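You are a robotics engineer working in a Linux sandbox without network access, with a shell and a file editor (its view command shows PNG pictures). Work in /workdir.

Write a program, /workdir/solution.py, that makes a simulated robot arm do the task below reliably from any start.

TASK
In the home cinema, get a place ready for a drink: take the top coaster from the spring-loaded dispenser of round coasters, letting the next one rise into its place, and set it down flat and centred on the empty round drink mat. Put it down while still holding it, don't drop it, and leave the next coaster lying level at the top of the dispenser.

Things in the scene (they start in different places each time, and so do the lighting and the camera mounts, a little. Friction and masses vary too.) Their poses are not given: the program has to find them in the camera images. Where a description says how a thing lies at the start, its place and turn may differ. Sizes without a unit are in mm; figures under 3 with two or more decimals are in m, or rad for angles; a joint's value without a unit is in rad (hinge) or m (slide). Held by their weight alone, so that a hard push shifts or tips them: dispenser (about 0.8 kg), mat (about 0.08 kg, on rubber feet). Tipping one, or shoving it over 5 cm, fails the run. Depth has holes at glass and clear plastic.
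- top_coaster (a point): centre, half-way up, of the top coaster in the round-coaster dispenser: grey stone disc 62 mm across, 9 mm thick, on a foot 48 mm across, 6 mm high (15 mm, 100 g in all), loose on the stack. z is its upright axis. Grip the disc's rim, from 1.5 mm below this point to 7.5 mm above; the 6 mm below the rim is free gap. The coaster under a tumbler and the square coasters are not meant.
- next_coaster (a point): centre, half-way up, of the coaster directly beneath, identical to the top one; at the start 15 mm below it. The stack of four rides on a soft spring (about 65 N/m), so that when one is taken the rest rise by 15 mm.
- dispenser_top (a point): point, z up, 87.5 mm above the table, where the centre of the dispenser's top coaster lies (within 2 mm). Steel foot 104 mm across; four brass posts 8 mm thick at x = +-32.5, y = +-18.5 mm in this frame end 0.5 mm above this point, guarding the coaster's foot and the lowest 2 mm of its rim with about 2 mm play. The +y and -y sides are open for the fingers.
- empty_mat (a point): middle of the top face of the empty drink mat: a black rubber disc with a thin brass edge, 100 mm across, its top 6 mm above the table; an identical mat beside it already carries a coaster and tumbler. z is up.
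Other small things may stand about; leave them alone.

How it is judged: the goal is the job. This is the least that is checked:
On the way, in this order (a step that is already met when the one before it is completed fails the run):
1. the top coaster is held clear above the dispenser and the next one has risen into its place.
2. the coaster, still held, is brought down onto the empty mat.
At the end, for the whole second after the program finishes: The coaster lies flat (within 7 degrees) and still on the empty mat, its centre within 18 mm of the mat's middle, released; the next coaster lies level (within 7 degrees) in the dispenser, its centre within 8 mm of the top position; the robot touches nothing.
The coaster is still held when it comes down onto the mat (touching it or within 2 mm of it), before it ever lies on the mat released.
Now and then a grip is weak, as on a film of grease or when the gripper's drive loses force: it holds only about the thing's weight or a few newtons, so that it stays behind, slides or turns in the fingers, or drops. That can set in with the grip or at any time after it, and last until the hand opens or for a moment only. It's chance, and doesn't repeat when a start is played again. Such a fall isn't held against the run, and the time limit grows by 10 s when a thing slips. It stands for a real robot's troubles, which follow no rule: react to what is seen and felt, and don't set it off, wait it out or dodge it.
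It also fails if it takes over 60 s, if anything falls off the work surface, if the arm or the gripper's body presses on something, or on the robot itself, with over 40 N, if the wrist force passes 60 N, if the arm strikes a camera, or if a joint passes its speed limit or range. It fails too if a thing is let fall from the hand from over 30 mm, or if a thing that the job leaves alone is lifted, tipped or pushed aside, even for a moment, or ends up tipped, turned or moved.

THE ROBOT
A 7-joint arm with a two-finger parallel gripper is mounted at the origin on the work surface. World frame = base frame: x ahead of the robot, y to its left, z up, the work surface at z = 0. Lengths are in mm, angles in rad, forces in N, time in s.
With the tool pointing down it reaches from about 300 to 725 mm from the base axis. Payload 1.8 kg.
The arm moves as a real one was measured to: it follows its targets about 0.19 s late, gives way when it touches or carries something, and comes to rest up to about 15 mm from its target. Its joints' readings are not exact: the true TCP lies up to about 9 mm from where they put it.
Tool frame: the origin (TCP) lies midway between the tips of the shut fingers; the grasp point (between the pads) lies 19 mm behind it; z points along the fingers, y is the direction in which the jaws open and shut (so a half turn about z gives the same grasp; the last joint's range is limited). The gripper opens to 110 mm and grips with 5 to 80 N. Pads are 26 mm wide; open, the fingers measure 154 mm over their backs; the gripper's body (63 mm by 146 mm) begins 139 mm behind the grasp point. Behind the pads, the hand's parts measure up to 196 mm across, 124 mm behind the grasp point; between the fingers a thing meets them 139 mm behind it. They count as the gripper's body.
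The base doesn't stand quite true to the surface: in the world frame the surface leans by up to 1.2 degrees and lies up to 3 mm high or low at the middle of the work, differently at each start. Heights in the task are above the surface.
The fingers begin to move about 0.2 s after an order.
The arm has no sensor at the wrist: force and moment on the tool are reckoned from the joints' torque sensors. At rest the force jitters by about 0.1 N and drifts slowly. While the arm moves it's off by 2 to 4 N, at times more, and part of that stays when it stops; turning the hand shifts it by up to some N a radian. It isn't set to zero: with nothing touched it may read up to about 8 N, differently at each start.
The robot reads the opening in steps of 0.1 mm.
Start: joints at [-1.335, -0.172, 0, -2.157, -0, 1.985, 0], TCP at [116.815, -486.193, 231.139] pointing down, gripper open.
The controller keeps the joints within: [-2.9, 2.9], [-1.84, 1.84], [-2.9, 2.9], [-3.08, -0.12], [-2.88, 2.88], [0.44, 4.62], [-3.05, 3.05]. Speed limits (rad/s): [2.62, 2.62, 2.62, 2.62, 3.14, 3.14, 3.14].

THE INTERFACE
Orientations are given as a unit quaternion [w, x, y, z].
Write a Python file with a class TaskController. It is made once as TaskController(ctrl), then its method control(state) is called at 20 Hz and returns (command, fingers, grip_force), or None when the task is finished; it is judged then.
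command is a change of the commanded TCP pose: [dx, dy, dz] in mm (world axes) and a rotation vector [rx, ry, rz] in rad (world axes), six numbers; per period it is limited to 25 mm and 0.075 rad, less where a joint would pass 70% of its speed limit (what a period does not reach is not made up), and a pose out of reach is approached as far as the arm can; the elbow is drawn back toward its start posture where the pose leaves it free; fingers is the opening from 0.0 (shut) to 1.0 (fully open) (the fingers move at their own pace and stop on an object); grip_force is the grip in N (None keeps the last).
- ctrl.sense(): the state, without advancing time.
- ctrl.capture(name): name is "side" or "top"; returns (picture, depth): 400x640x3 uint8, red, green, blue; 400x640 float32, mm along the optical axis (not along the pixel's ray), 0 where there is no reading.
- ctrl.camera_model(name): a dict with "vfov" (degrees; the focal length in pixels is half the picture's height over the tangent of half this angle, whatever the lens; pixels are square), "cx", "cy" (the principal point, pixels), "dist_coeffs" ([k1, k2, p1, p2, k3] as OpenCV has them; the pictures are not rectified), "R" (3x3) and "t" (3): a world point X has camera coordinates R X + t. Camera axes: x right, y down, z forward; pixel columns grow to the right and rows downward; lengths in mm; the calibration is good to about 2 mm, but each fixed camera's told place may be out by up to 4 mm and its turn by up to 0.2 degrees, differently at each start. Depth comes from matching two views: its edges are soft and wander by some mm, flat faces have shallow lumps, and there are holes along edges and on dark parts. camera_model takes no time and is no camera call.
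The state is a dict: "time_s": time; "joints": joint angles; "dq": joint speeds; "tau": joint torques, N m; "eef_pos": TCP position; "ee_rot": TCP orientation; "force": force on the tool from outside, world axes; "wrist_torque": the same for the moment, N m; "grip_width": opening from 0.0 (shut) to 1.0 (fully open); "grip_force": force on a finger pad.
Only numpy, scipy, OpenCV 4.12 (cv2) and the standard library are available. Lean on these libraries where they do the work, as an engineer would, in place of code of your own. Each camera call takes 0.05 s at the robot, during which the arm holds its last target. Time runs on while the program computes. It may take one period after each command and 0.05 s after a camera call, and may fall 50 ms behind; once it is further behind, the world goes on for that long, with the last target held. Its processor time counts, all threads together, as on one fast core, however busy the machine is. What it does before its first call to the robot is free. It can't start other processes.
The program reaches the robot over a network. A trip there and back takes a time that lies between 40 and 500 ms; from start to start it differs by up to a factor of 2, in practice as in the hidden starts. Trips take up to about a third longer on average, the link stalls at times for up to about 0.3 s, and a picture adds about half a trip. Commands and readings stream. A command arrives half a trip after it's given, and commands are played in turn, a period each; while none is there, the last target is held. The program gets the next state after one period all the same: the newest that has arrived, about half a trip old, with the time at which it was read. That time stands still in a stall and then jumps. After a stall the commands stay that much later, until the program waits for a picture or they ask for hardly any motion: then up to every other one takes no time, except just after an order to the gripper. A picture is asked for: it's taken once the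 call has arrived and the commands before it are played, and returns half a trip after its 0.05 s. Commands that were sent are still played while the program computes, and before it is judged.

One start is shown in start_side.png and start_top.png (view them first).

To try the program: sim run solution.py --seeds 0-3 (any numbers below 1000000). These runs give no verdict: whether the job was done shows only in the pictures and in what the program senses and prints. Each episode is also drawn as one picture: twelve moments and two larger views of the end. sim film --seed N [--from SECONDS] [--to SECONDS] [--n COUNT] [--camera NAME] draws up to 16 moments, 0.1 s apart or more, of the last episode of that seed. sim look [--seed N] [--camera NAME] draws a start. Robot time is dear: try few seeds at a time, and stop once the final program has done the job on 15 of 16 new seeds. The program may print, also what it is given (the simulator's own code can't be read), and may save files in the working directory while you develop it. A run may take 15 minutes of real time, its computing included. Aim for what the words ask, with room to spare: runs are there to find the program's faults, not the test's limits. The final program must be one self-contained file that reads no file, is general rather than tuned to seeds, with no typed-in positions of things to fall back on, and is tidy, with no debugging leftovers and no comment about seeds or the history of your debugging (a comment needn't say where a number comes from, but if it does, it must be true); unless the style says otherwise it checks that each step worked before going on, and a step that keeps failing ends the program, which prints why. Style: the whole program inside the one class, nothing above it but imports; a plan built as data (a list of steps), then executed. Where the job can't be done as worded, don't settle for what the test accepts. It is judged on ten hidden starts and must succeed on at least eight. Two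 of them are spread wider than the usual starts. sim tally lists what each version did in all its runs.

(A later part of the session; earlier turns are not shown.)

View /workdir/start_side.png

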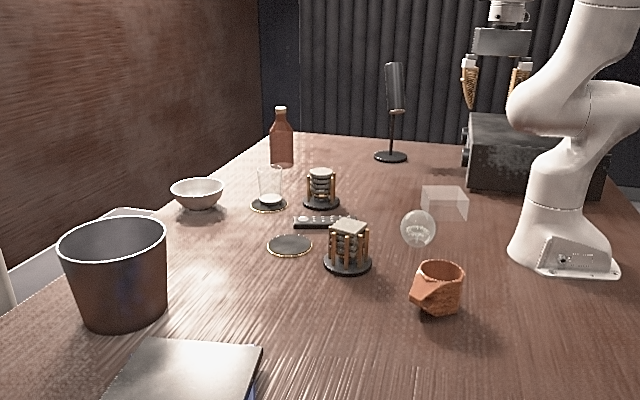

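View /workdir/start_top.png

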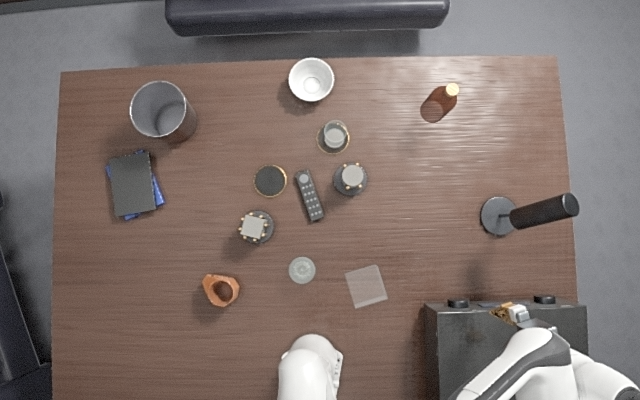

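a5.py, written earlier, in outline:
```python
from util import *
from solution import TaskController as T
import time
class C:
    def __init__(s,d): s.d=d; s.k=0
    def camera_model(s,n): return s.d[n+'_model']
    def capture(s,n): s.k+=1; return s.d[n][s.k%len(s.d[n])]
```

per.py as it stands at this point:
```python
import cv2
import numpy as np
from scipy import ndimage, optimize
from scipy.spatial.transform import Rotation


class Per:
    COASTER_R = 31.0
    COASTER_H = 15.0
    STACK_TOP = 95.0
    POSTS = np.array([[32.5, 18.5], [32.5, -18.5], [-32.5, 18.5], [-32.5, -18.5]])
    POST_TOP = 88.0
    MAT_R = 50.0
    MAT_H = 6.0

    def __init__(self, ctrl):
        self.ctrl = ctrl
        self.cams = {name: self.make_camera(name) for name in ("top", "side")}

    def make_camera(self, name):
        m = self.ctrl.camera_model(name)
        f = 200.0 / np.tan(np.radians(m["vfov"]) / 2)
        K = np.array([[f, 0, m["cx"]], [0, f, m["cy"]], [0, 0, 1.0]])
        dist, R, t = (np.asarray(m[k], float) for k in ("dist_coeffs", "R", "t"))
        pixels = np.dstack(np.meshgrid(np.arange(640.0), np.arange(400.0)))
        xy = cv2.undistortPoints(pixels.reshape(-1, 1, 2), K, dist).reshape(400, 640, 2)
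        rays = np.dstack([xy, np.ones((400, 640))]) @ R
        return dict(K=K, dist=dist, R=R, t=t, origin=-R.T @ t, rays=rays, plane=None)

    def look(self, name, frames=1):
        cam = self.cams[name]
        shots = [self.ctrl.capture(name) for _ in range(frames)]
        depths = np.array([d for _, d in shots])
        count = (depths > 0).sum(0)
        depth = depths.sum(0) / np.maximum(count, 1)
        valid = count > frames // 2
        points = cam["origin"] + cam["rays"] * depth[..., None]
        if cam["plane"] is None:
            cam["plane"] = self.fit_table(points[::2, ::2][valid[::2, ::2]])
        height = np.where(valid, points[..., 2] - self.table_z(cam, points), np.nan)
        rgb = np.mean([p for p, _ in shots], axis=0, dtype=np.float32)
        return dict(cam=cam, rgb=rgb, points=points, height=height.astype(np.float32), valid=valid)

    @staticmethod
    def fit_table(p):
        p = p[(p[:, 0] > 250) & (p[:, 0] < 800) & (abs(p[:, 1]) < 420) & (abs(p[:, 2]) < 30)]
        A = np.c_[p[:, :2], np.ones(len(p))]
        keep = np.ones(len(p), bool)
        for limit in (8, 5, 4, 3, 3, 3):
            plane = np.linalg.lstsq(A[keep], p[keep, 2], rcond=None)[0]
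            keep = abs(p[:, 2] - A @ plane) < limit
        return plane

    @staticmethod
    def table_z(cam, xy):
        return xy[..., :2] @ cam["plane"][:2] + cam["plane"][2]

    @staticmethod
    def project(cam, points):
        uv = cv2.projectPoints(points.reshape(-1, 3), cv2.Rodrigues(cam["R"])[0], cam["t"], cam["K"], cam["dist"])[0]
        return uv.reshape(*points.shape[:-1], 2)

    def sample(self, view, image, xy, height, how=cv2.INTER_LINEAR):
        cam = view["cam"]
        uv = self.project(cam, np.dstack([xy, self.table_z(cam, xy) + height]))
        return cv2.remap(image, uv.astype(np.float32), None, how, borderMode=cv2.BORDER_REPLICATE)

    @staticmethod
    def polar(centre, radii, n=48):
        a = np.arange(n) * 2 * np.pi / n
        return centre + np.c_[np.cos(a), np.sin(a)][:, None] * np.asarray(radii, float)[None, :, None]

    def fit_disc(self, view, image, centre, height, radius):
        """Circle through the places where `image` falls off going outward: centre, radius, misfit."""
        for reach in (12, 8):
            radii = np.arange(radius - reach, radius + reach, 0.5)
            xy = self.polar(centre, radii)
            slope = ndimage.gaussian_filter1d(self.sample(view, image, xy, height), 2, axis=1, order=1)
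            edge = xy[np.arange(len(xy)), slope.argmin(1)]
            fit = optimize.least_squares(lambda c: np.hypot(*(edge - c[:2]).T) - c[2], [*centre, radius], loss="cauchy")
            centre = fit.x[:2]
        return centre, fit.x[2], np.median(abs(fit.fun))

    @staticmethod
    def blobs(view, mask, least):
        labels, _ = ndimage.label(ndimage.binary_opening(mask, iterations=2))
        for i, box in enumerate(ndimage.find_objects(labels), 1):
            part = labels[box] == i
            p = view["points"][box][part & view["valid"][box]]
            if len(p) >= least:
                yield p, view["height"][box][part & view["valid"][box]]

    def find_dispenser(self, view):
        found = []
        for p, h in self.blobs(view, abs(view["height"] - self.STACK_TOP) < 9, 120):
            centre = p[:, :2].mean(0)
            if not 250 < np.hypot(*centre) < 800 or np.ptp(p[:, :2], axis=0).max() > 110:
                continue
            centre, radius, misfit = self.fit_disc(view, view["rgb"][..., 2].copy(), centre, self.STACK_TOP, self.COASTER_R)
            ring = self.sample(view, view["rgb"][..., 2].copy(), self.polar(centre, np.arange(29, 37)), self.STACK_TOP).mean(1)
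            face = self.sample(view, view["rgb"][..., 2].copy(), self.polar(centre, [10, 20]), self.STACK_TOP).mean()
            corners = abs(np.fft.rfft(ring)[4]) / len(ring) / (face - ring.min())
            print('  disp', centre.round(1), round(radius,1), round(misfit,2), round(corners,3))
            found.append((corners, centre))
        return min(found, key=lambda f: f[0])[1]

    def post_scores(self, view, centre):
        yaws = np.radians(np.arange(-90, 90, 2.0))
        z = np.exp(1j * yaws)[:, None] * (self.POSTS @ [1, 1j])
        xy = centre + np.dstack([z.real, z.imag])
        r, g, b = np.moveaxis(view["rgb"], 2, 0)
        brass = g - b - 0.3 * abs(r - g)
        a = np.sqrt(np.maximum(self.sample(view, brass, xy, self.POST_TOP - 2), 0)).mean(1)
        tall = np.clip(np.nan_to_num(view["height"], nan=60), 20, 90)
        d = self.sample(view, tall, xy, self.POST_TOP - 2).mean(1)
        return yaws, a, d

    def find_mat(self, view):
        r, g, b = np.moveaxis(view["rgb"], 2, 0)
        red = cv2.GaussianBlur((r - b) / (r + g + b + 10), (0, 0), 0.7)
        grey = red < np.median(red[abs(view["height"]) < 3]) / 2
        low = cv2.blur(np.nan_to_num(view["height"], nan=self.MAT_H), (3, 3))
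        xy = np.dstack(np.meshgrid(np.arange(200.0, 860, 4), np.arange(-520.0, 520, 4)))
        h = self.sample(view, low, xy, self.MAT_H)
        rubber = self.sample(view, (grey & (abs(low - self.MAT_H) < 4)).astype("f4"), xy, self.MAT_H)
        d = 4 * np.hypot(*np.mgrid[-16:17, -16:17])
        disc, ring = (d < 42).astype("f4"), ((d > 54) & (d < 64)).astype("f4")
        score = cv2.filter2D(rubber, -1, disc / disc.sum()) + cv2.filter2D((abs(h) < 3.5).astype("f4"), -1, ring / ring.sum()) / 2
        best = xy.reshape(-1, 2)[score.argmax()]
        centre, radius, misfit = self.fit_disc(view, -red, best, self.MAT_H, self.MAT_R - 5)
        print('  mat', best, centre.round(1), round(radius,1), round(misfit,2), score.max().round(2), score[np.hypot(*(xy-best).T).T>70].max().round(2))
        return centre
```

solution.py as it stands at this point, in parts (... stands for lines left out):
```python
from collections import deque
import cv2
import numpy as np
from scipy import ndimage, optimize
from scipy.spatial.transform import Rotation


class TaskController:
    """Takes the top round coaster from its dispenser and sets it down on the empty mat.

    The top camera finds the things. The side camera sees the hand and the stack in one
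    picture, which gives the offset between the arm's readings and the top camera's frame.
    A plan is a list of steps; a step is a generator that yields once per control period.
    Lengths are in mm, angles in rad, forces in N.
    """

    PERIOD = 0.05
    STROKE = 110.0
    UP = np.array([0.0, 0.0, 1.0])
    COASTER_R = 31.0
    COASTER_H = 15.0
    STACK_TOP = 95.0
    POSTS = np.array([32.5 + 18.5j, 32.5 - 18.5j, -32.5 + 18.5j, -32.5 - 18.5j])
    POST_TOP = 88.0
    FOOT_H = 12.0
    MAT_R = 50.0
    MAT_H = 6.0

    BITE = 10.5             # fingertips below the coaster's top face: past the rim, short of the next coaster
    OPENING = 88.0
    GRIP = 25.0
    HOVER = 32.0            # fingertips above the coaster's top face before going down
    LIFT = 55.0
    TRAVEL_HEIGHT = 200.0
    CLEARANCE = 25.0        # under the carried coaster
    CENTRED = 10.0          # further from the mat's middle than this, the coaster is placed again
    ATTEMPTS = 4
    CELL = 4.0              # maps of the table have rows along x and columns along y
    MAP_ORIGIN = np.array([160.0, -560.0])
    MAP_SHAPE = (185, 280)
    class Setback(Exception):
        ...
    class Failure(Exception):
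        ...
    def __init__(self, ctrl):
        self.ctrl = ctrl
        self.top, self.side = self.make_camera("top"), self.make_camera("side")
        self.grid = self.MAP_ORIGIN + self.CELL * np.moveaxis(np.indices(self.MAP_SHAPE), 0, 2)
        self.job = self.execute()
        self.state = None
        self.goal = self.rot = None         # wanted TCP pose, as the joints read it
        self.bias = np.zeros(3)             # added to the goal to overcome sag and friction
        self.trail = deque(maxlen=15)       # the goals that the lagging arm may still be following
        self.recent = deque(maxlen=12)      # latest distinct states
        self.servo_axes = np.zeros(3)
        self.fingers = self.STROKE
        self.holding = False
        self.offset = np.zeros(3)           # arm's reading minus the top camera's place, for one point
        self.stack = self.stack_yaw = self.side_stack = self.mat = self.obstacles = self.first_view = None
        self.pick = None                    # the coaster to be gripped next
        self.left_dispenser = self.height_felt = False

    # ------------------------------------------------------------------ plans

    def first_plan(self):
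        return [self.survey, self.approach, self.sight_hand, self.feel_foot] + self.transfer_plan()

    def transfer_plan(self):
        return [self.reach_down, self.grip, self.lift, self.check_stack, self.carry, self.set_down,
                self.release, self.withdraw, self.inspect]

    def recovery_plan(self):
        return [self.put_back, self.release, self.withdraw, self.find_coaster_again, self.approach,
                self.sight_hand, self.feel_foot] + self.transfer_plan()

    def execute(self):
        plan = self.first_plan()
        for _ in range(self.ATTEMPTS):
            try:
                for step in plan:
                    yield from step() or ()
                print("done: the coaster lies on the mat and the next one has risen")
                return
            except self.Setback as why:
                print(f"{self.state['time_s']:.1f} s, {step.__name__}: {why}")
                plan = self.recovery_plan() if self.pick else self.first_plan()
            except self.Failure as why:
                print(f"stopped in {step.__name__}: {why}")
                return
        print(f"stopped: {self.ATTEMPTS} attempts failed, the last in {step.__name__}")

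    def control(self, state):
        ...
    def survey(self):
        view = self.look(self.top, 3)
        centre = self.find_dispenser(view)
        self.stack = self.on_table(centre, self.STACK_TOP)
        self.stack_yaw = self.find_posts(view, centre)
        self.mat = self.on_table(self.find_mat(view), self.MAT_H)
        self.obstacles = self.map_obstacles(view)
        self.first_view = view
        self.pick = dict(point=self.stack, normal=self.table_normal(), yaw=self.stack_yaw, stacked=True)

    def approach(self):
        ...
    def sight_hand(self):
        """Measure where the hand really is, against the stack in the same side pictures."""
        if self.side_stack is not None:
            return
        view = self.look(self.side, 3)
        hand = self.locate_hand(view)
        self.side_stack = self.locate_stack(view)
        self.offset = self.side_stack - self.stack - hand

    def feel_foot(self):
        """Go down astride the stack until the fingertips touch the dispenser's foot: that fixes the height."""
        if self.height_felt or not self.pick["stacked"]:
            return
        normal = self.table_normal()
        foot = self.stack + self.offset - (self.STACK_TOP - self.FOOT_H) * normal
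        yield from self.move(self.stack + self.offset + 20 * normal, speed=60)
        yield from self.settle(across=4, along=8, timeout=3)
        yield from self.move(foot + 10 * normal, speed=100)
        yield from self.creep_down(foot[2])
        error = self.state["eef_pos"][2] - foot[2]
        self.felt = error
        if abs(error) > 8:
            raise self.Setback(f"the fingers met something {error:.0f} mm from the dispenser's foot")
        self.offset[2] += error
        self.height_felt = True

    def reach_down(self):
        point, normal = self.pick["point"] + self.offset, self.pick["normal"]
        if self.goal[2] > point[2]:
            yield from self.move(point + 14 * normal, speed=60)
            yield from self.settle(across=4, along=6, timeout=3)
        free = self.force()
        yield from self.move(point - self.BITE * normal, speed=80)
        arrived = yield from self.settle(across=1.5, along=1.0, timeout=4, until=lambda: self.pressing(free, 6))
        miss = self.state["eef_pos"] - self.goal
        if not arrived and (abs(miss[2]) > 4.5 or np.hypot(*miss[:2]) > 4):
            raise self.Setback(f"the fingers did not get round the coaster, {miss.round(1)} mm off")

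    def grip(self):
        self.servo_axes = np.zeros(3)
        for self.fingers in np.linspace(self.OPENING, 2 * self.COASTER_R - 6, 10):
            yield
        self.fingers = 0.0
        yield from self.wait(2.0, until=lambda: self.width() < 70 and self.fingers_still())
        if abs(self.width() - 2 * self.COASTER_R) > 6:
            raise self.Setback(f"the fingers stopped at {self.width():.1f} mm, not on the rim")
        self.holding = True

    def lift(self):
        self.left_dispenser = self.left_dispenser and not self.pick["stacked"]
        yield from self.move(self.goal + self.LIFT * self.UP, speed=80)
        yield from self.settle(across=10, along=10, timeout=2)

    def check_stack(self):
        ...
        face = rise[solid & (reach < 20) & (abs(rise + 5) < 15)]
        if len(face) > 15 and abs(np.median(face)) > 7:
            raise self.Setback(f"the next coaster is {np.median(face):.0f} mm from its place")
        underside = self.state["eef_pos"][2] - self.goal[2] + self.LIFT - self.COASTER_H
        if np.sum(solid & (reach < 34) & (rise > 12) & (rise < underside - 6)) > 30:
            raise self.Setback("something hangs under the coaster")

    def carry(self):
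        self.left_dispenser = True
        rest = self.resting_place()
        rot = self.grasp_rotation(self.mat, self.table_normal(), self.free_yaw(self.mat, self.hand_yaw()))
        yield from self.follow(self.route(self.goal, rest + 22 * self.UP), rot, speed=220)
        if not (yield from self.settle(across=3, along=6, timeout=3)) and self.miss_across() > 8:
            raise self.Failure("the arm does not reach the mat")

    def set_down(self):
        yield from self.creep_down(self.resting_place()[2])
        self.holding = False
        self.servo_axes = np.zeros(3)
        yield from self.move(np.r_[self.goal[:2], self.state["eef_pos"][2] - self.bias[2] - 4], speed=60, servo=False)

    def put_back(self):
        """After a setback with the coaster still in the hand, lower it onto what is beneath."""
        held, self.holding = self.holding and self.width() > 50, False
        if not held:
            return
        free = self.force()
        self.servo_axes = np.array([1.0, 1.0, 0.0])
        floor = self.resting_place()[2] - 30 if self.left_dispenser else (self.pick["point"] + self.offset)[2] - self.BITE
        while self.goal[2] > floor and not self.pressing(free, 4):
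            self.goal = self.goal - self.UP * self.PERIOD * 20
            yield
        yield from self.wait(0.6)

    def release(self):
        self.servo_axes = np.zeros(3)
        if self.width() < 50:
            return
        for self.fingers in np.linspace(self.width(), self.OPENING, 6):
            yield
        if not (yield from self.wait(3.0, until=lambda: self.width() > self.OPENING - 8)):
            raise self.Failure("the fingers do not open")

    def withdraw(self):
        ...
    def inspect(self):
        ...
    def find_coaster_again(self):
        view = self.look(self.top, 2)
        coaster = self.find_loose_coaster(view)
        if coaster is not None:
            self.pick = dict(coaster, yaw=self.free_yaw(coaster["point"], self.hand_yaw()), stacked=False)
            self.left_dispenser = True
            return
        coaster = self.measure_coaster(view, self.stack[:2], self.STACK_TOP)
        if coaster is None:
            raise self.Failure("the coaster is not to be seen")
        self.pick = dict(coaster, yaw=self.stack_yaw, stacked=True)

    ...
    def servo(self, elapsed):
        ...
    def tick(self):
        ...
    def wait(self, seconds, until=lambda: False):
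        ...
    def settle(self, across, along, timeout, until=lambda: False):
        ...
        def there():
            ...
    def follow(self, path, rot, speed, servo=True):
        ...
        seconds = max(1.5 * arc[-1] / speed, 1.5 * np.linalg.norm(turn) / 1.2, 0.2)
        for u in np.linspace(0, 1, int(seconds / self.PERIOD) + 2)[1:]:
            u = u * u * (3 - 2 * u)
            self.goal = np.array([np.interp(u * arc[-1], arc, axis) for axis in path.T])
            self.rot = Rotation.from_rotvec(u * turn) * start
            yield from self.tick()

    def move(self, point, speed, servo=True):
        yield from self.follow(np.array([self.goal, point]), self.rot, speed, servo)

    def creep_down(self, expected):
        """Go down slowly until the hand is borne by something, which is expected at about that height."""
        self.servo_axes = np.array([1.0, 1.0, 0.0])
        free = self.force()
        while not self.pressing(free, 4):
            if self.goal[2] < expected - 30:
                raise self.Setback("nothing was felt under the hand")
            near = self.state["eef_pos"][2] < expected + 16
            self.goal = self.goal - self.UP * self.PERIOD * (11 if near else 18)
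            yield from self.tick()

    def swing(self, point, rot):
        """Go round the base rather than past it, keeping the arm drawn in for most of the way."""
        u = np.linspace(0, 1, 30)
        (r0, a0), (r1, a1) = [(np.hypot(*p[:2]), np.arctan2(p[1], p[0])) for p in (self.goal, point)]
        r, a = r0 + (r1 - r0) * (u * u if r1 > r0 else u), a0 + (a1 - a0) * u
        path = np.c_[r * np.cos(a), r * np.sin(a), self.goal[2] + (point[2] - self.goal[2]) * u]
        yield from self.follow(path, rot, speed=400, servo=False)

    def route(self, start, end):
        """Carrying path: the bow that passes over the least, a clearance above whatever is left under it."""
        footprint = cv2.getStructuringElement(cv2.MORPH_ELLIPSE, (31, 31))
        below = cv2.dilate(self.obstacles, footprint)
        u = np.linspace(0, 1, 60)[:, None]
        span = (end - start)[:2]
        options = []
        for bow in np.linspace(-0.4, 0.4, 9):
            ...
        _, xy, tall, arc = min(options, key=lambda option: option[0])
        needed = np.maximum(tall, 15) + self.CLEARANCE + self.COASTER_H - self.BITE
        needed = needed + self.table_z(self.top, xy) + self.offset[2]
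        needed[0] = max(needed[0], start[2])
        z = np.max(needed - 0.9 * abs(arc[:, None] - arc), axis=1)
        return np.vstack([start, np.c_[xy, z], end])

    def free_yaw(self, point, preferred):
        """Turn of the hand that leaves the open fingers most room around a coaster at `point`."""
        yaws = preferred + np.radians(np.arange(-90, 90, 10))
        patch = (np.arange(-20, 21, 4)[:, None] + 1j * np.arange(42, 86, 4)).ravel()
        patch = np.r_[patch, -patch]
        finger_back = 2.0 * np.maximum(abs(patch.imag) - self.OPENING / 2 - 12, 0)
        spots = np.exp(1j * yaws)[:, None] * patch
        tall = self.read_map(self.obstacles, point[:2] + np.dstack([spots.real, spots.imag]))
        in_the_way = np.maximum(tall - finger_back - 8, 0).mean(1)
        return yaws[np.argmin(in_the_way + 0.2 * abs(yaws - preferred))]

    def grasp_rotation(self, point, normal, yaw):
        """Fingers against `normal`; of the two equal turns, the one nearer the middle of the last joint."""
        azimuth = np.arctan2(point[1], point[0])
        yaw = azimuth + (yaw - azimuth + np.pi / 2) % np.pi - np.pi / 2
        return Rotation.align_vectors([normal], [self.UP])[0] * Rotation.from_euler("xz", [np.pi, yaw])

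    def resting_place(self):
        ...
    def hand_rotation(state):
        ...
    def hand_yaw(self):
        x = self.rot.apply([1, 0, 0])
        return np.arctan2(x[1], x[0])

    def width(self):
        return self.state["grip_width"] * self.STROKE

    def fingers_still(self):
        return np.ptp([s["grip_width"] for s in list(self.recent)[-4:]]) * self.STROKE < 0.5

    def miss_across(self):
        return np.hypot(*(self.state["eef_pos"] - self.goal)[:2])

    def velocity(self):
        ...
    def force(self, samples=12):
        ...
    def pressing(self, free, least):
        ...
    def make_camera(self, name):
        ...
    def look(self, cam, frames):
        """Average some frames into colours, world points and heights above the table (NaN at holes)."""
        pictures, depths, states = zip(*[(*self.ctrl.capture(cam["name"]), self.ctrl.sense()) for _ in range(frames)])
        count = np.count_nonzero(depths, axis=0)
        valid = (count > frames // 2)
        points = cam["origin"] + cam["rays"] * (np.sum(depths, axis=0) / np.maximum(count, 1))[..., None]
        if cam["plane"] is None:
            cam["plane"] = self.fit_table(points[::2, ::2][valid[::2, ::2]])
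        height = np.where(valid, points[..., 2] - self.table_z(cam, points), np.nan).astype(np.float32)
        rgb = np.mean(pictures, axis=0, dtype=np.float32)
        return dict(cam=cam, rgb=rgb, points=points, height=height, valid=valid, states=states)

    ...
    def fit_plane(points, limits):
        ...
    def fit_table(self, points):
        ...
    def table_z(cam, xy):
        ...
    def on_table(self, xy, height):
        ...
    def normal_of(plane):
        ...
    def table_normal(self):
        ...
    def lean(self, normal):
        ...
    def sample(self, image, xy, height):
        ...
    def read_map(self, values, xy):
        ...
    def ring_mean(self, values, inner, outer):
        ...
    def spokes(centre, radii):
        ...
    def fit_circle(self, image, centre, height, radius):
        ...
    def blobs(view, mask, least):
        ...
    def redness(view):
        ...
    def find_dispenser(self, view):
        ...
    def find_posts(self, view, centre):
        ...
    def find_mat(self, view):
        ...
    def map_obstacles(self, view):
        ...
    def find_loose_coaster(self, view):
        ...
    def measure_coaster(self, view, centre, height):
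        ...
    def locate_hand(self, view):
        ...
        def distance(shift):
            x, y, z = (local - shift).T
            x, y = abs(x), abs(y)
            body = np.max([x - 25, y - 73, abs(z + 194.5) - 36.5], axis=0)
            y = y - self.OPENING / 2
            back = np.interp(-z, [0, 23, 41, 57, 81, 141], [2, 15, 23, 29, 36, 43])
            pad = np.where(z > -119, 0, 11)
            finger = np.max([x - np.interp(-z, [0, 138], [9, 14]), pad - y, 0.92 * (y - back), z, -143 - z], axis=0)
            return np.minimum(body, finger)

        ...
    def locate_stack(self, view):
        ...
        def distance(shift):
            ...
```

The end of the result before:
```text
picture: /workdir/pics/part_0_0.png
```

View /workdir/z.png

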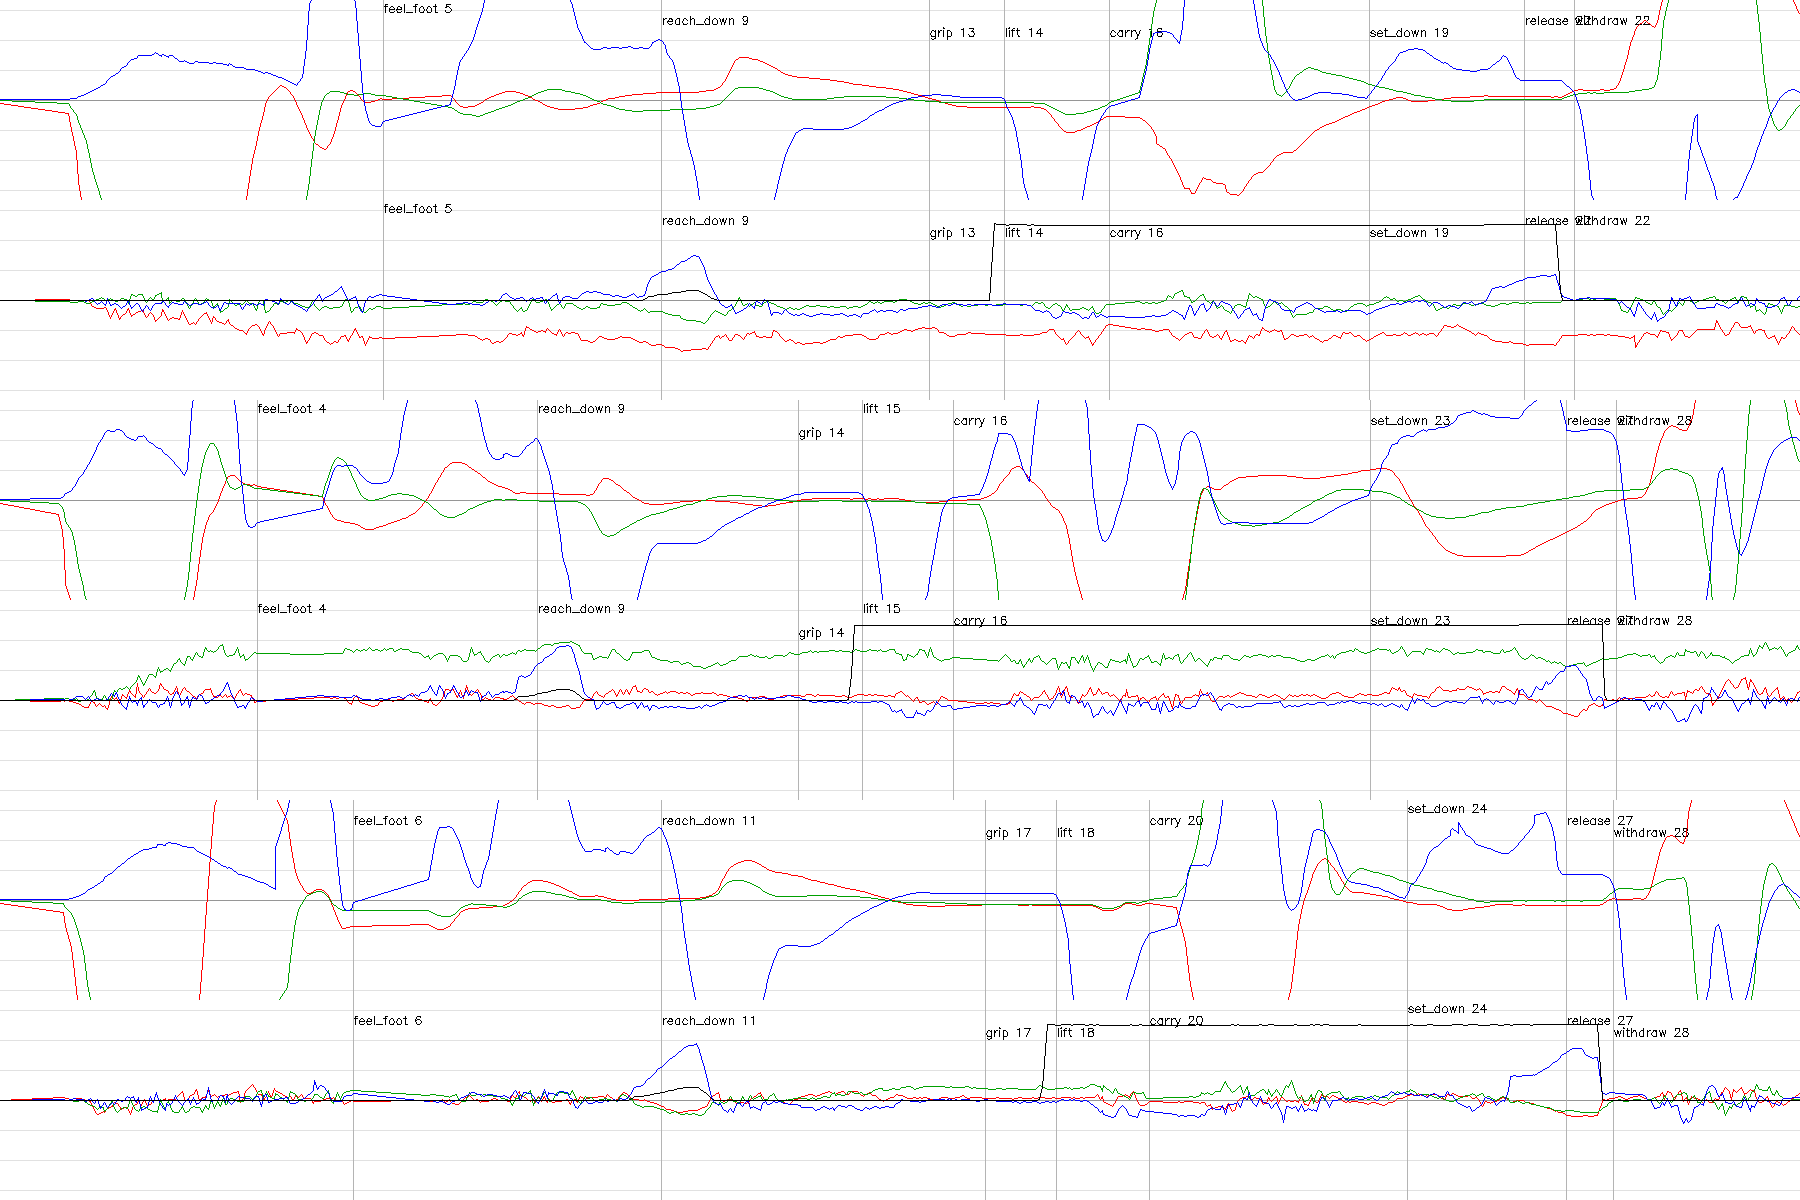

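```bash
cd /workdir; cat > ed.py <<'E'
s=open('/workdir/solution.py').read()
def rep(a,b):
    global s
    assert s.count(a)==1,(s.count(a),a); s=s.replace(a,b)
def between(a,b,new):
    global s
    i=s.index(a); j=s.index(b,i); s=s[:i]+new+s[j:]
E
python3 - <<'E'
exec(open('/workdir/ed.py').read())
rep('''picture, which gives the offset between the arm's readings and the top camera's frame.
''','''picture, which gives the offset between the arm's readings and the top camera's frame;
    a light touch with the fingertips gives the height part of that offset.
''')
rep("    BITE = 10.5 ","    BITE = 11.0 ")
rep('''    MAT_H = 6.0
''','''    MAT_H = 6.0
    FINGER_HEIGHT = (0, 23, 41, 57, 81, 141)        # above the tip ...
    FINGER_THICKNESS = (2, 15, 23, 29, 36, 43)      # ... a finger is this thick
''')
rep("np.interp(-z, [0, 23, 41, 57, 81, 141], [2, 15, 23, 29, 36, 43])","np.interp(-z, self.FINGER_HEIGHT, self.FINGER_THICKNESS)")
rep('''        self.servo_axes = np.zeros(3)
        self.fingers = self.STROKE
''','''        self.servo_axes = np.zeros(3)
        self.rising = False
        self.fingers = self.STROKE
''')
between("    def first_plan","    def execute",'''    def first_plan(self):
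        return [self.survey, self.feel_mat, self.approach, self.sight_hand, self.feel_foot,
                self.reach_rim, self.grip, self.lift, self.check_stack,
                self.carry, self.set_down, self.release, self.withdraw, self.inspect]

    def recovery_plan(self):
        return [self.put_back, self.release, self.withdraw, self.find_coaster_again] + self.first_plan()[1:]

''')
rep('''        self.pick = dict(point=self.stack, normal=self.table_normal(), yaw=self.stack_yaw, stacked=True)
''','''        coaster = self.measure_coaster(view, centre, self.STACK_TOP)
        if coaster is None or abs(coaster["point"][2] - self.stack[2]) > 6:
            raise self.Setback("no coaster is seen at the top of the dispenser")
        top = np.r_[centre, self.stack[2] + np.clip(coaster["point"][2] - self.stack[2], -2, 2)]
        self.pick = dict(point=top, normal=self.table_normal(), yaw=self.stack_yaw, stacked=True)

    def feel_mat(self):
        """Only if there is no room to go down astride the stack: take the height from the empty mat."""
        if self.height_felt or self.crowding(self.stack, self.stack_yaw, self.FOOT_H, beyond=56) < 0.2:
            return
        self.fingers = 0.0
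        rot = self.grasp_rotation(self.mat, self.table_normal(), self.free_yaw(self.mat, self.stack_yaw))
        yield from self.swing(np.r_[self.mat[:2], self.TRAVEL_HEIGHT], rot)
        yield from self.move(self.mat + 28 * self.UP, speed=200)
        yield from self.feel_height(self.mat[2], plausible=16)
        yield from self.move(np.r_[self.goal[:2], self.TRAVEL_HEIGHT], speed=250, servo=False)
''')
rep('''        self.offset = self.side_stack - self.stack - hand
''','''        offset = self.side_stack - self.stack - hand
        if np.linalg.norm(offset) > 25:
            self.side_stack = None
            raise self.Setback(f"the hand is seen an unlikely {offset.round(0)} mm from its readings")
        self.offset = np.r_[offset[:2], self.offset[2] if self.height_felt else offset[2]]
''')
between("        yield from self.creep_down(foot[2])","    def reach_down",'''        yield from self.feel_height(foot[2], plausible=10)

''')
rep("self.move(foot + 10 * normal, speed=100)","self.move(foot + 14 * normal, speed=100)")
rep("def reach_down","def reach_rim")
rep('''        if self.goal[2] > point[2]:
            yield from self.move(point + 14 * normal, speed=60)
            yield from self.settle(across=4, along=6, timeout=3)
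        free''','''        if self.goal[2] > point[2]:
            yield from self.move(point + 14 * normal, speed=60)
            yield from self.settle(across=5, along=8, timeout=3)
        free''')
rep("        arrived = yield from self.settle(across=1.5, along=1.0, timeout=4, until=lambda: self.pressing(free, 6))\n        miss","        yield from self.settle(across=1.5, along=1.0, timeout=4, until=lambda: self.pressing(free, 6))\n        miss")
rep("if not arrived and (abs(miss[2]) > 4.5 or np.hypot(*miss[:2]) > 4):","if abs(miss[2]) > 4.5 or self.miss_across() > 5:")
rep("if abs(self.width() - 2 * self.COASTER_R) > 6:","if not self.on_rim():")
rep("        self.left_dispenser = self.left_dispenser and not self.pick[\"stacked\"]\n","")
between("    def carry","    def release",'''    def carry(self):
        rot = self.grasp_rotation(self.mat, self.table_normal(), self.free_yaw(self.mat, self.hand_yaw()))
        self.drop_bias()
        path = self.route(self.goal, self.resting_place() + 35 * self.UP)
        yield from self.follow(path, rot, speed=220, servo=False)
        if not (yield from self.settle(across=9, along=9, timeout=3)) and self.miss_across() > 12:
            raise self.Failure("the arm does not reach the mat")

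    def set_down(self):
        yield from self.creep_down(self.resting_place()[2])
        self.holding = False

    def put_back(self):
        """After a setback with the coaster still in the hand, lower it onto what is beneath."""
        held, self.holding = self.holding, False
        if not (held and self.on_rim()):
            return
        free = self.force()
        self.servo_axes = np.array([1.0, 1.0, 0.0])
        floor = self.resting_place()[2] - 30 if self.left_dispenser else (self.pick["point"] + self.offset)[2] - self.BITE
        self.set_rising(False)
        while self.on_rim() and self.goal[2] > floor and not self.pressing(free, 4):
            self.goal = self.goal - self.UP * self.PERIOD * 20
            yield
        yield from self.wait(0.6)

''')
rep('''            self.left_dispenser = True
            return
        coaster = self.measure_coaster(view, self.stack[:2], self.STACK_TOP)
''','''            self.left_dispenser = True
            return
        coaster = None if self.left_dispenser else self.measure_coaster(view, self.stack[:2], self.STACK_TOP)
''')
between("    def tick","    def wait",'''    def set_rising(self, rising):
        """Joint friction keeps a rising hand lower and further out than a sinking one: make up for it."""
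        outward = np.r_[self.goal[:2] / np.hypot(*self.goal[:2]), 0]
        self.bias = self.bias + (int(rising) - int(self.rising)) * (4 * self.UP - 7 * outward)
        self.rising = rising

    def drop_bias(self):
        """What was learnt about friction does not hold through a long move. The command stays as it is."""
        self.goal, self.bias, self.rising = self.goal + self.bias, np.zeros(3), False

    def tick(self):
        """Let one period pass, minding the coaster if it is held."""
        yield
        if self.holding:
            if not self.on_rim():
                raise self.Setback("the coaster slipped from the fingers")
            self.left_dispenser |= np.hypot(*(self.state["eef_pos"] - self.offset - self.stack)[:2]) > 100

''')
rep('''    def move(self, point, speed, servo=True):
''','''    def move(self, point, speed, servo=True):
        self.set_rising(point[2] > self.goal[2])
''')
between("    def creep_down","    def swing",'''    def creep_down(self, expected):
        """Go down slowly until the hand is borne by something, which is expected at about that height."""
        self.servo_axes = np.array([1.0, 1.0, 0.0])
        free = self.force()
        while not self.pressing(free, 4):
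            if self.goal[2] + self.bias[2] < expected - 35:
                raise self.Setback("nothing was felt under the hand")
            above = self.state["eef_pos"][2] - expected
            self.goal = self.goal - self.UP * self.PERIOD * np.interp(above, [14, 32], [11, 25])
            yield from self.tick()
        self.goal = self.goal + 3 * self.UP

    def feel_height(self, expected, plausible):
        """Touch down with the fingertips, and correct the offset by how far the contact is from `expected`."""
        yield from self.creep_down(expected)
        error = self.state["eef_pos"][2] - expected
        if abs(error) > plausible:
            raise self.Setback(f"the fingertips met something {error:.0f} mm from the expected height")
        self.offset[2] += error
        self.height_felt = True

''')
rep('''        u = np.linspace(0, 1, 30)
''','''        self.drop_bias()
        u = np.linspace(0, 1, 30)
''')
rep("(31, 31))","(45, 45))")
between("    def free_yaw","    def grasp_rotation",'''    def crowding(self, point, yaw, tip_height, beyond=42):
        """How far, on average, things reach into the room that the open fingers need around `point`."""
        patch = (np.arange(-28, 29, 4)[:, None] + 1j * np.arange(beyond, 110, 4)).ravel()
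        patch = np.r_[patch, -patch]
        room = tip_height + np.interp(abs(patch.imag) - self.OPENING / 2 - 12, self.FINGER_THICKNESS, self.FINGER_HEIGHT)
        spots = np.exp(1j * yaw) * patch
        tall = self.read_map(self.obstacles, point[:2] + np.c_[spots.real, spots.imag])
        return np.maximum(tall - room - 4, 0).mean()

    def free_yaw(self, point, preferred):
        """Turn of the hand that leaves the fingers most room around a coaster on the table or the mat."""
        turn = min(np.radians(np.arange(-90, 90, 10)), key=lambda t: self.crowding(point, preferred + t, 4) + 0.1 * abs(t))
        return preferred + turn

''')
rep('''    def fingers_still''','''    def on_rim(self):
        return -9 < self.width() - 2 * self.COASTER_R < 7

    def fingers_still''')
rep("valid = (count > frames // 2)","valid = count > frames // 2")
open('/workdir/solution.py','w').write(s)
E
python3 - <<'E'
from a5 import *
for i in range(10):
    p=T(C(load(i))); p.survey()
    print(i,round(p.crowding(p.stack,p.stack_yaw,12,56),2),[round(float(p.crowding(p.stack,p.stack_yaw+k,12,56)),1) for k in np.arange(.4,3,.4)],round(np.degrees(p.free_yaw(p.mat,p.stack_yaw)-p.stack_yaw)),p.pick['point']-p.stack)
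E
cat solution.py dbg_tail.py > dbg.py; sim run dbg.py --seeds 3-8 | cut -c1-170
```

```text
0 0.0 [0.0, 0.0, 0.0, 0.0, 0.0, 0.0, 0.0] 0 [ 0.  0. -1.]
1 0.0 [0.0, 0.0, 0.0, 0.0, 0.0, 0.0, 0.0] 0 [0.  0.  0.1]
2 0.0 [0.0, 0.0, 0.0, 0.0, 0.0, 0.0, 0.0] 0 [ 0.   0.  -0.8]
3 0.0 [0.0, 0.0, 0.0, 0.0, 0.0, 0.0, 0.0] 0 [ 0.   0.  -0.3]
4 0.0 [0.0, 0.0, 0.0, 0.0, 0.0, 0.0, 0.0] 0 [ 0.   0.  -1.6]
5 0.01 [0.0, 0.1, 0.0, 0.0, 0.0, 0.0, 0.0] 0 [ 0.   0.  -0.1]
6 0.09 [0.0, 0.0, 0.0, 0.0, 0.0, 0.1, 0.2] 0 [ 0.  0. -2.]
7 0.0 [0.0, 0.0, 0.0, 0.0, 0.2, 0.1, 0.0] 0 [0.  0.  1.1]
8 0.0 [0.0, 0.0, 0.0, 0.0, 0.0, 0.0, 0.0] 0 [ 0.   0.  -1.1]
9 0.0 [0.0, 0.0, 0.0, 0.0, 0.0, 0.0, 0.0] 0 [ 0.   0.  -0.5]
seed 3: ran (29.27 s, 0.19 s of it while the program computed)
  peaks (forces smoothed over 0.04 s; joint_speed as a share of its limit): {'wrist_N': 8.23, 'joint_speed': 0.42}
  printed:
      0.0 survey       goal [ 117.1 -486.7  232. ] err [0. 0. 0.] bias [0. 0. 0.] F [1.5 0.8 1.6] w 109.9  
      0.0 feel_mat     goal [ 117.1 -486.7  232. ] err [0. 0. 0.] bias [0. 0. 0.] F [1.5 0.8 1.6] w 109.9  
      4.6 approach     goal [ 334.7 -277.9  120.6] err [-1.9  4.6 -1.2] bias [ 1.7 -1.5  2.3] F [-2.   0.1  1. ] w 88.0  
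      4.6 sight_hand   goal [ 334.7 -277.9  120.6] err [-1.9  4.6 -1.2] bias [ 1.7 -1.5  2.3] F [-2.   0.1  1. ] w 88.0 off [ 9.7 -2.8 -2.5] 
      9.8 feel_foot    goal [ 346.2 -280.5   -0.9] err [-0.3  0.3  9.6] bias [-2.2 -3.1 -0.5] F [-2.4  2.2  5.9] w 88.0 off [ 9.7 -2.8  2. ] 
     13.1 reach_rim    goal [ 345.2 -280.6   79.6] err [ 0.7 -0.6 -0.2] bias [-6.1  0.   5.5] F [-1.6  0.9 -1.9] w 88.0  
     14.2 grip         goal [ 345.2 -280.6   79.6] err [ 0.6 -0.5  0.1] bias [-6.1  0.   5.5] F [-1.3  1.1 -1.7] w 58.4  
     15.8 lift         goal [ 345.2 -280.6  134.6] err [ 0.1  0.2 -1.5] bias [-7.1  0.   5.5] F [ 2.  -0.6 -0.5] w 55.1  
     15.8 check_stack  goal [ 345.2 -280.6  134.6] err [ 0.1  0.2 -1.5] bias [-7.1  0.   5.5] F [ 2.  -0.6 -0.5] w 55.1  
     20.2 carry        goal [720.4 -18.7  48.9] err [ 1.1  1.8 -1.6] bias [ 1.2 -2.8  0.4] F [-2.   0.3  0.1] w 55.1  
     22.6 set_down     goal [720.4 -18.7  11.4] err [-3.7  0.5  7.1] bias [8.1 2.4 0.4] F [-3.  -0.3  4. ] w 55.2  dz 4.5
     23.4 release      goal [720.4 -18.7  11.4] err [0.4 0.2 4.6] bias [8.1 2.4 0.4] F [ 0.2 -0.2  0.5] w 83.4  
     27.0 withdraw     goal [ 270. -190.  220.] err [10.8 -0.3  1.5] bias [-0.   1.4 -1.6] F [0.3 0.7 0.1] w 88.0  
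    stopped in inspect: the coaster is placed, but the next one is not seen level at the top of the dispenser
    log 335_-277
seed 4: ran (28.74 s, 0.31 s of it while the program computed)
  peaks (forces smoothed over 0.04 s; joint_speed as a share of its limit): {'wrist_N': 4.87, 'joint_speed': 0.43}
  printed:
      0.0 survey       goal [ 117.  -486.7  232. ] err [0. 0. 0.] bias [0. 0. 0.] F [-4.6 -1.1 -1. ] w 109.9  
      0.0 feel_mat     goal [ 117.  -486.7  232. ] err [0. 0. 0.] bias [0. 0. 0.] F [-4.6 -1.1 -1. ] w 109.9  
      5.4 approach     goal [520.7 189.9 128. ] err [ 0.5  2.2 -4.8] bias [ 3.5 -0.6  0.6] F [-0.7 -1.5  0.8] w 88.0  
      5.4 sight_hand   goal [520.7 189.9 128. ] err [ 0.5  2.2 -4.8] bias [ 3.5 -0.6  0.6] F [-0.7 -1.5  0.8] w 88.0 off [ 4.1 -1.2  1.9] 
      9.7 feel_foot    goal [523.6 188.5  11.8] err [ 1.  -1.1  5.9] bias [-0.6  1.3  0.1] F [-1.4 -3.1  3.4] w 88.0 off [ 4.1 -1.2  3.7] 
     14.3 reach_rim    goal [524.3 188.6  88.6] err [-0.6 -0.1  1. ] bias [-4.2  3.6 -0.1] F [-0.5 -0.3 -0.7] w 88.0  
     15.4 grip         goal [524.3 188.6  88.6] err [-1.1 -0.2 -0.2] bias [-4.2  3.6 -0.1] F [ 0.1 -0.7 -0.3] w 58.5  
     16.9 lift         goal [524.3 188.6 143.6] err [ 3.5  0.6 -6.1] bias [-7.2  1.9  0.1] F [-1.4 -2.3 -2.9] w 58.5  
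     16.9 check_stack  goal [524.3 188.6 143.6] err [ 3.5  0.6 -6.1] bias [-7.2  1.9  0.1] F [-1.4 -2.3 -2.9] w 58.5  
     19.8 carry        goal [698.1  43.2  48.9] err [-7.3 -3.7 -2.8] bias [2.7 2.8 1. ] F [-1.6 -0.9 -1.4] w 58.5  
     22.7 set_down     goal [698.1  43.2   7. ] err [0.6 0.4 7.8] bias [7.4 0.3 1. ] F [-2.4 -0.8  3.3] w 58.5  dz 0.9
     23.3 release      goal [698.1  43.2   7. ] err [2.  0.5 4.8] bias [7.4 0.3 1. ] F [-2.2 -1.4  2.5] w 83.1  
     26.7 withdraw     goal [270. 190. 220.] err [10.6  0.4  1. ] bias [ 0.  -0.8 -1.3] F [-1.6 -0.8 -0.4] w 88.0  
    the coaster is 1.0 mm from the middle of the mat
     26.7 inspect      goal [270. 190. 220.] err [10.6  0.4  1. ] bias [ 0.  -0.8 -1.3] F [-1.6 -0.8 -0.4] w 88.0  
    done: the coaster lies on the mat and the next one has risen
    log 520_189
seed 5: ran (26.72 s, 0.28 s of it while the program computed)
  peaks (forces smoothed over 0.04 s; joint_speed as a share of its limit): {'wrist_N': 6.72, 'joint_speed': 0.46}
  printed:
      0.0 survey       goal [ 117.1 -486.7  232. ] err [0. 0. 0.] bias [0. 0. 0.] F [-0.1 -2.6 -0.8] w 109.9  
      0.0 feel_mat     goal [ 117.1 -486.7  232. ] err [0. 0. 0.] bias [0. 0. 0.] F [-0.1 -2.6 -0.8] w 109.9  
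      4.1 approach     goal [ 473.8 -149.3  122.7] err [-0.3  4.1 -4.4] bias [-0.  -2.5 -0.3] F [-1.3 -6.1  1. ] w 88.0  
      4.1 sight_hand   goal [ 473.8 -149.3  122.7] err [-0.3  4.1 -4.4] bias [-0.  -2.5 -0.3] F [-1.3 -6.1  1. ] w 88.0 off [ 2.1 -6.4  1.7] 
      9.1 feel_foot    goal [ 475.8 -153.9    3.3] err [-0.3 -0.4  9.6] bias [-0.7 -2.6 -0.1] F [-1.8 -4.6  4.7] w 88.0 off [ 2.1 -6.4  4.8] 
     12.6 reach_rim    goal [ 475.8 -154.9   84.5] err [ 0.5 -0.4  0.8] bias [-5.1  1.4  5.3] F [-1.8 -5.4 -1.8] w 88.0  
     13.7 grip         goal [ 475.8 -154.9   84.5] err [ 0.7 -0.2  0.9] bias [-5.1  1.4  5.3] F [-1.5 -5.8 -1.8] w 58.5  
     15.2 lift         goal [ 475.8 -154.9  139.5] err [-0.   0.2 -1. ] bias [-6.4  1.8  5.3] F [-2.4 -5.4 -2.4] w 58.5  
     15.2 check_stack  goal [ 475.8 -154.9  139.5] err [-0.   0.2 -1. ] bias [-6.4  1.8  5.3] F [-2.4 -5.4 -2.4] w 58.5  
     18.2 carry        goal [ 696.4 -118.3   46.5] err [-6.4  5.4 -3.2] bias [ 2.2 -3.   0.8] F [-1.5 -6.3 -1.9] w 58.5  
     20.7 set_down     goal [ 696.4 -118.3    8.8] err [ 0.5 -0.1  6.2] bias [ 7.7 -4.1  0.8] F [-3.1 -5.7  2.5] w 58.5  dz 3.6
     21.4 release      goal [ 696.4 -118.3    8.8] err [ 1.5 -0.5  4. ] bias [ 7.7 -4.1  0.8] F [-0.4 -6.1  1.4] w 85.1  
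     24.7 withdraw     goal [ 270. -190.  220.] err [10.3  0.4  1.6] bias [-0.1  0.  -1.7] F [-1.  -6.3 -0.5] w 88.0  
    the coaster is 2.7 mm from the middle of the mat
     24.7 inspect      goal [ 270. -190.  220.] err [10.3  0.4  1.6] bias [-0.1  0.  -1.7] F [-1.  -6.3 -0.5] w 88.0  
    done: the coaster lies on the mat and the next one has risen
    log 473_-148
seed 6: ran (28.88 s, 0.34 s of it while the program computed)
  peaks (forces smoothed over 0.04 s; joint_speed as a share of its limit): {'wrist_N': 8.07, 'joint_speed': 0.44}
  printed:
      0.0 survey       goal [ 117.  -486.7  232. ] err [0. 0. 0.] bias [0. 0. 0.] F [-0.6  3.8  0.3] w 109.9  
      0.0 feel_mat     goal [ 117.  -486.7  232. ] err [0. 0. 0.] bias [0. 0. 0.] F [-0.6  3.8  0.3] w 109.9  
      6.1 approach     goal [537.  321.6 127.9] err [-0.8 -1.4 -4. ] bias [ 2.  -0.6  1.5] F [-5.3  3.9  0.9] w 88.0  
      6.1 sight_hand   goal [537.  321.6 127.9] err [-0.8 -1.4 -4. ] bias [ 2.  -0.6  1.5] F [-5.3  3.9  0.9] w 88.0 off [3.7 0.  3.4] 
     11.5 feel_foot    goal [539.3 321.9   9.1] err [-0.3 -0.1 10.6] bias [-0.9  4.5 -0.1] F [-7.9  1.5  5.5] w 88.0 off [3.7 0.  4.7] 
     14.9 reach_rim    goal [540.1 321.8  89.6] err [-0.6 -0.1 -0.9] bias [-10.   -0.6   5.6] F [-5.1  2.2  0.4] w 88.0  
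     16.1 grip         goal [540.1 321.8  89.6] err [-0.6 -0.4 -0.1] bias [-10.   -0.6   5.6] F [-4.4  2.6  0.1] w 58.5  
     17.6 lift         goal [540.1 321.8 144.6] err [ 0.  -0.1 -0.6] bias [-7.5  1.6  5.6] F [-6.   3.2 -2.3] w 58.5  
     17.6 check_stack  goal [540.1 321.8 144.6] err [ 0.  -0.1 -0.6] bias [-7.5  1.6  5.6] F [-6.   3.2 -2.3] w 58.5  
     19.9 carry        goal [577.1 191.8  51.9] err [-0.9 -5.1 -3.3] bias [0.5 3.1 0.8] F [-5.4  2.9  1.9] w 58.5  
     22.9 set_down     goal [577.1 191.8   6. ] err [0.9 0.3 9.3] bias [-1.1  2.2  0.8] F [-8.5  3.2  4.9] w 58.5  dz -1.6
     23.8 release      goal [577.1 191.8   6. ] err [ 0.8 -1.4  6.3] bias [-1.1  2.2  0.8] F [-7.8  0.1  6.1] w 84.6  
     26.7 withdraw     goal [270. 190. 220.] err [ 9.5 -0.9  2.5] bias [ 0.1 -1.4 -2.8] F [-4.2  3.2  1.3] w 88.0  
    the coaster is 2.6 mm from the middle of the mat
     26.7 inspect      goal [270. 190. 220.] err [ 9.5 -0.9  2.5] bias [ 0.1 -1.4 -2.8] F [-4.2  3.2  1.3] w 88.0  
    done: the coaster lies on the mat and the next one has risen
    log 536_321
seed 7: ran (27.16 s, 0.33 s of it while the program computed)
  peaks (forces smoothed over 0.04 s; joint_speed as a share of its limit): {'wrist_N': 7.86, 'joint_speed': 0.33}
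  printed:
      0.0 survey       goal [ 117.1 -486.7  232. ] err [0. 0. 0.] bias [0. 0. 0.] F [ 0.9 -2.5  0.1] w 109.9  
      0.0 feel_mat     goal [ 117.1 -486.7  232. ] err [0. 0. 0.] bias [0. 0. 0.] F [ 0.9 -2.5  0.1] w 109.9  
      4.1 approach     goal [ 542.  -173.3  123.9] err [ 2.1  0.4 -4.5] bias [ 1.1 -5.1  0.4] F [-1.2 -0.2  0.8] w 88.0  
      4.1 sight_hand   goal [ 542.  -173.3  123.9] err [ 2.1  0.4 -4.5] bias [ 1.1 -5.1  0.4] F [-1.2 -0.2  0.8] w 88.0 off [ 1.8 -4.1  4. ] 
      8.8 feel_foot    goal [ 545.  -175.7    4.8] err [ 0.3 -1.  10.2] bias [-0.3  0.1 -0.4] F [-2.3 -1.9  6.7] w 88.0 off [ 1.8 -4.1  5. ] 
     14.3 reach_rim    goal [ 544.3 -176.6   85.9] err [ 0.6 -0.2  1.3] bias [-6.3  4.8  2. ] F [-0.6 -0.6  0. ] w 88.0  
     15.4 grip         goal [ 544.3 -176.6   85.9] err [ 0.6 -0.1  1.3] bias [-6.3  4.8  2. ] F [-0.2 -1.2 -0.3] w 56.6  
     16.9 lift         goal [ 544.3 -176.6  140.9] err [-0.4 -0.2 -4.1] bias [-4.9  4.8  1.9] F [-0.3 -2.  -2.2] w 56.6  
     16.9 check_stack  goal [ 544.3 -176.6  140.9] err [-0.4 -0.2 -4.1] bias [-4.9  4.8  1.9] F [-0.3 -2.  -2.2] w 56.6  
     18.9 carry        goal [536.6 -45.5  49.9] err [-3.1 -0.4 -3.4] bias [ 1.7 -0.3  0.8] F [-0.6 -1.8 -0.3] w 56.6  
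     21.6 set_down     goal [536.6 -45.5  11.5] err [ 1.  -0.2  4.3] bias [1.2 1.4 0.8] F [-2.2 -1.6  3.6] w 56.6  dz 0.9
     22.2 release      goal [536.6 -45.5  11.5] err [ 1.2 -0.5  3.7] bias [1.2 1.4 0.8] F [-1.2 -1.3  1.2] w 85.4  
     25.1 withdraw     goal [ 270. -190.  220.] err [ 8.6 -0.3  1.9] bias [-1.4  2.8 -1.9] F [-1.2 -1.6  1.5] w 88.0  
    the coaster is 4.4 mm from the middle of the mat
     25.1 inspect      goal [ 270. -190.  220.] err [ 8.6 -0.3  1.9] bias [-1.4  2.8 -1.9] F [-1.2 -1.6  1.5] w 88.0  
    done: the coaster lies on the mat and the next one has risen
    log 542_-172
seed 8: ran (33.56 s, 0.22 s of it while the program computed)
  peaks (forces smoothed over 0.04 s; joint_speed as a share of its limit): {'wrist_N': 7.03, 'joint_speed': 0.44}
  printed:
      0.0 survey       goal [ 117.  -486.7  232. ] err [0. 0. 0.] bias [0. 0. 0.] F [-0.4 -0.9  2.7] w 109.9  
      0.0 feel_mat     goal [ 117.  -486.7  232. ] err [0. 0. 0.] bias [0. 0. 0.] F [-0.4 -0.9  2.7] w 109.9  
      5.9 approach     goal [500.  219.9 129.7] err [ 0.6  2.1 -4.8] bias [ 3.6 -0.9  0. ] F [7.  0.8 3.6] w 88.0  
      5.9 sight_hand   goal [500.  219.9 129.7] err [ 0.6  2.1 -4.8] bias [ 3.6 -0.9  0. ] F [7.  0.8 3.6] w 88.0 off [5.  2.7 1.1] 
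     11.0 feel_foot    goal [504.3 222.2   5.6] err [ 1.2 -1.1  9.5] bias [-1.5  1.7  0. ] F [6.4 1.  8.4] w 88.0 off [5.  2.7 1.5] 
     16.5 reach_rim    goal [504.7 222.4  88.2] err [-0.7 -0.2  0.6] bias [-5.7  3.1 -1.5] F [7.1 1.7 2.1] w 88.0  
     17.7 grip         goal [504.7 222.4  88.2] err [-1.4 -0.3 -0.8] bias [-5.7  3.1 -1.5] F [7.1 1.9 2.3] w 58.5  
     19.3 lift         goal [504.7 222.4 143.2] err [ 3.6  1.  -6.2] bias [-7.9  1.2 -0.3] F [6.3 2.1 0.9] w 58.5  
     19.3 check_stack  goal [504.7 222.4 143.2] err [ 3.6  1.  -6.2] bias [-7.9  1.2 -0.3] F [6.3 2.1 0.9] w 58.5  
     23.6 carry        goal [721.  -18.4  47.3] err [-7.9 -1.  -2.9] bias [3.  2.  0.3] F [5.8 0.4 1.4] w 58.5  
     26.4 set_down     goal [721.  -18.4   3.3] err [ 1.6 -0.6 10.3] bias [ 8.  -3.8  0.3] F [5.  1.8 6.1] w 58.5  dz 1.2
     27.3 release      goal [721.  -18.4   3.3] err [3.  1.4 6.8] bias [ 8.  -3.8  0.3] F [5.  4.5 7.9] w 83.1  
     31.2 withdraw     goal [ 270. -190.  220.] err [10.7 -0.2  1.4] bias [-1.4  2.6 -2.3] F [6.6 1.  2.4] w 88.0  
    the coaster is 5.5 mm from the middle of the mat
     31.2 inspect      goal [ 270. -190.  220.] err [10.7 -0.2  1.4] bias [-1.4  2.6 -2.3] F [6.6 1.  2.4] w 88.0  
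    done: the coaster lies on the mat and the next one has risen
    log 499_219
seed 3 drawn, picture: /workdir/pics/film_21_3.png
seed 4 drawn, picture: /workdir/pics/film_21_4.png
seed 5 drawn, picture: /workdir/pics/film_21_5.png
seed 6 drawn, picture: /workdir/pics/film_21_6.png
seed 7 drawn, picture: /workdir/pics/film_21_7.png
seed 8 drawn, picture: /workdir/pics/film_21_8.png
6 run
```

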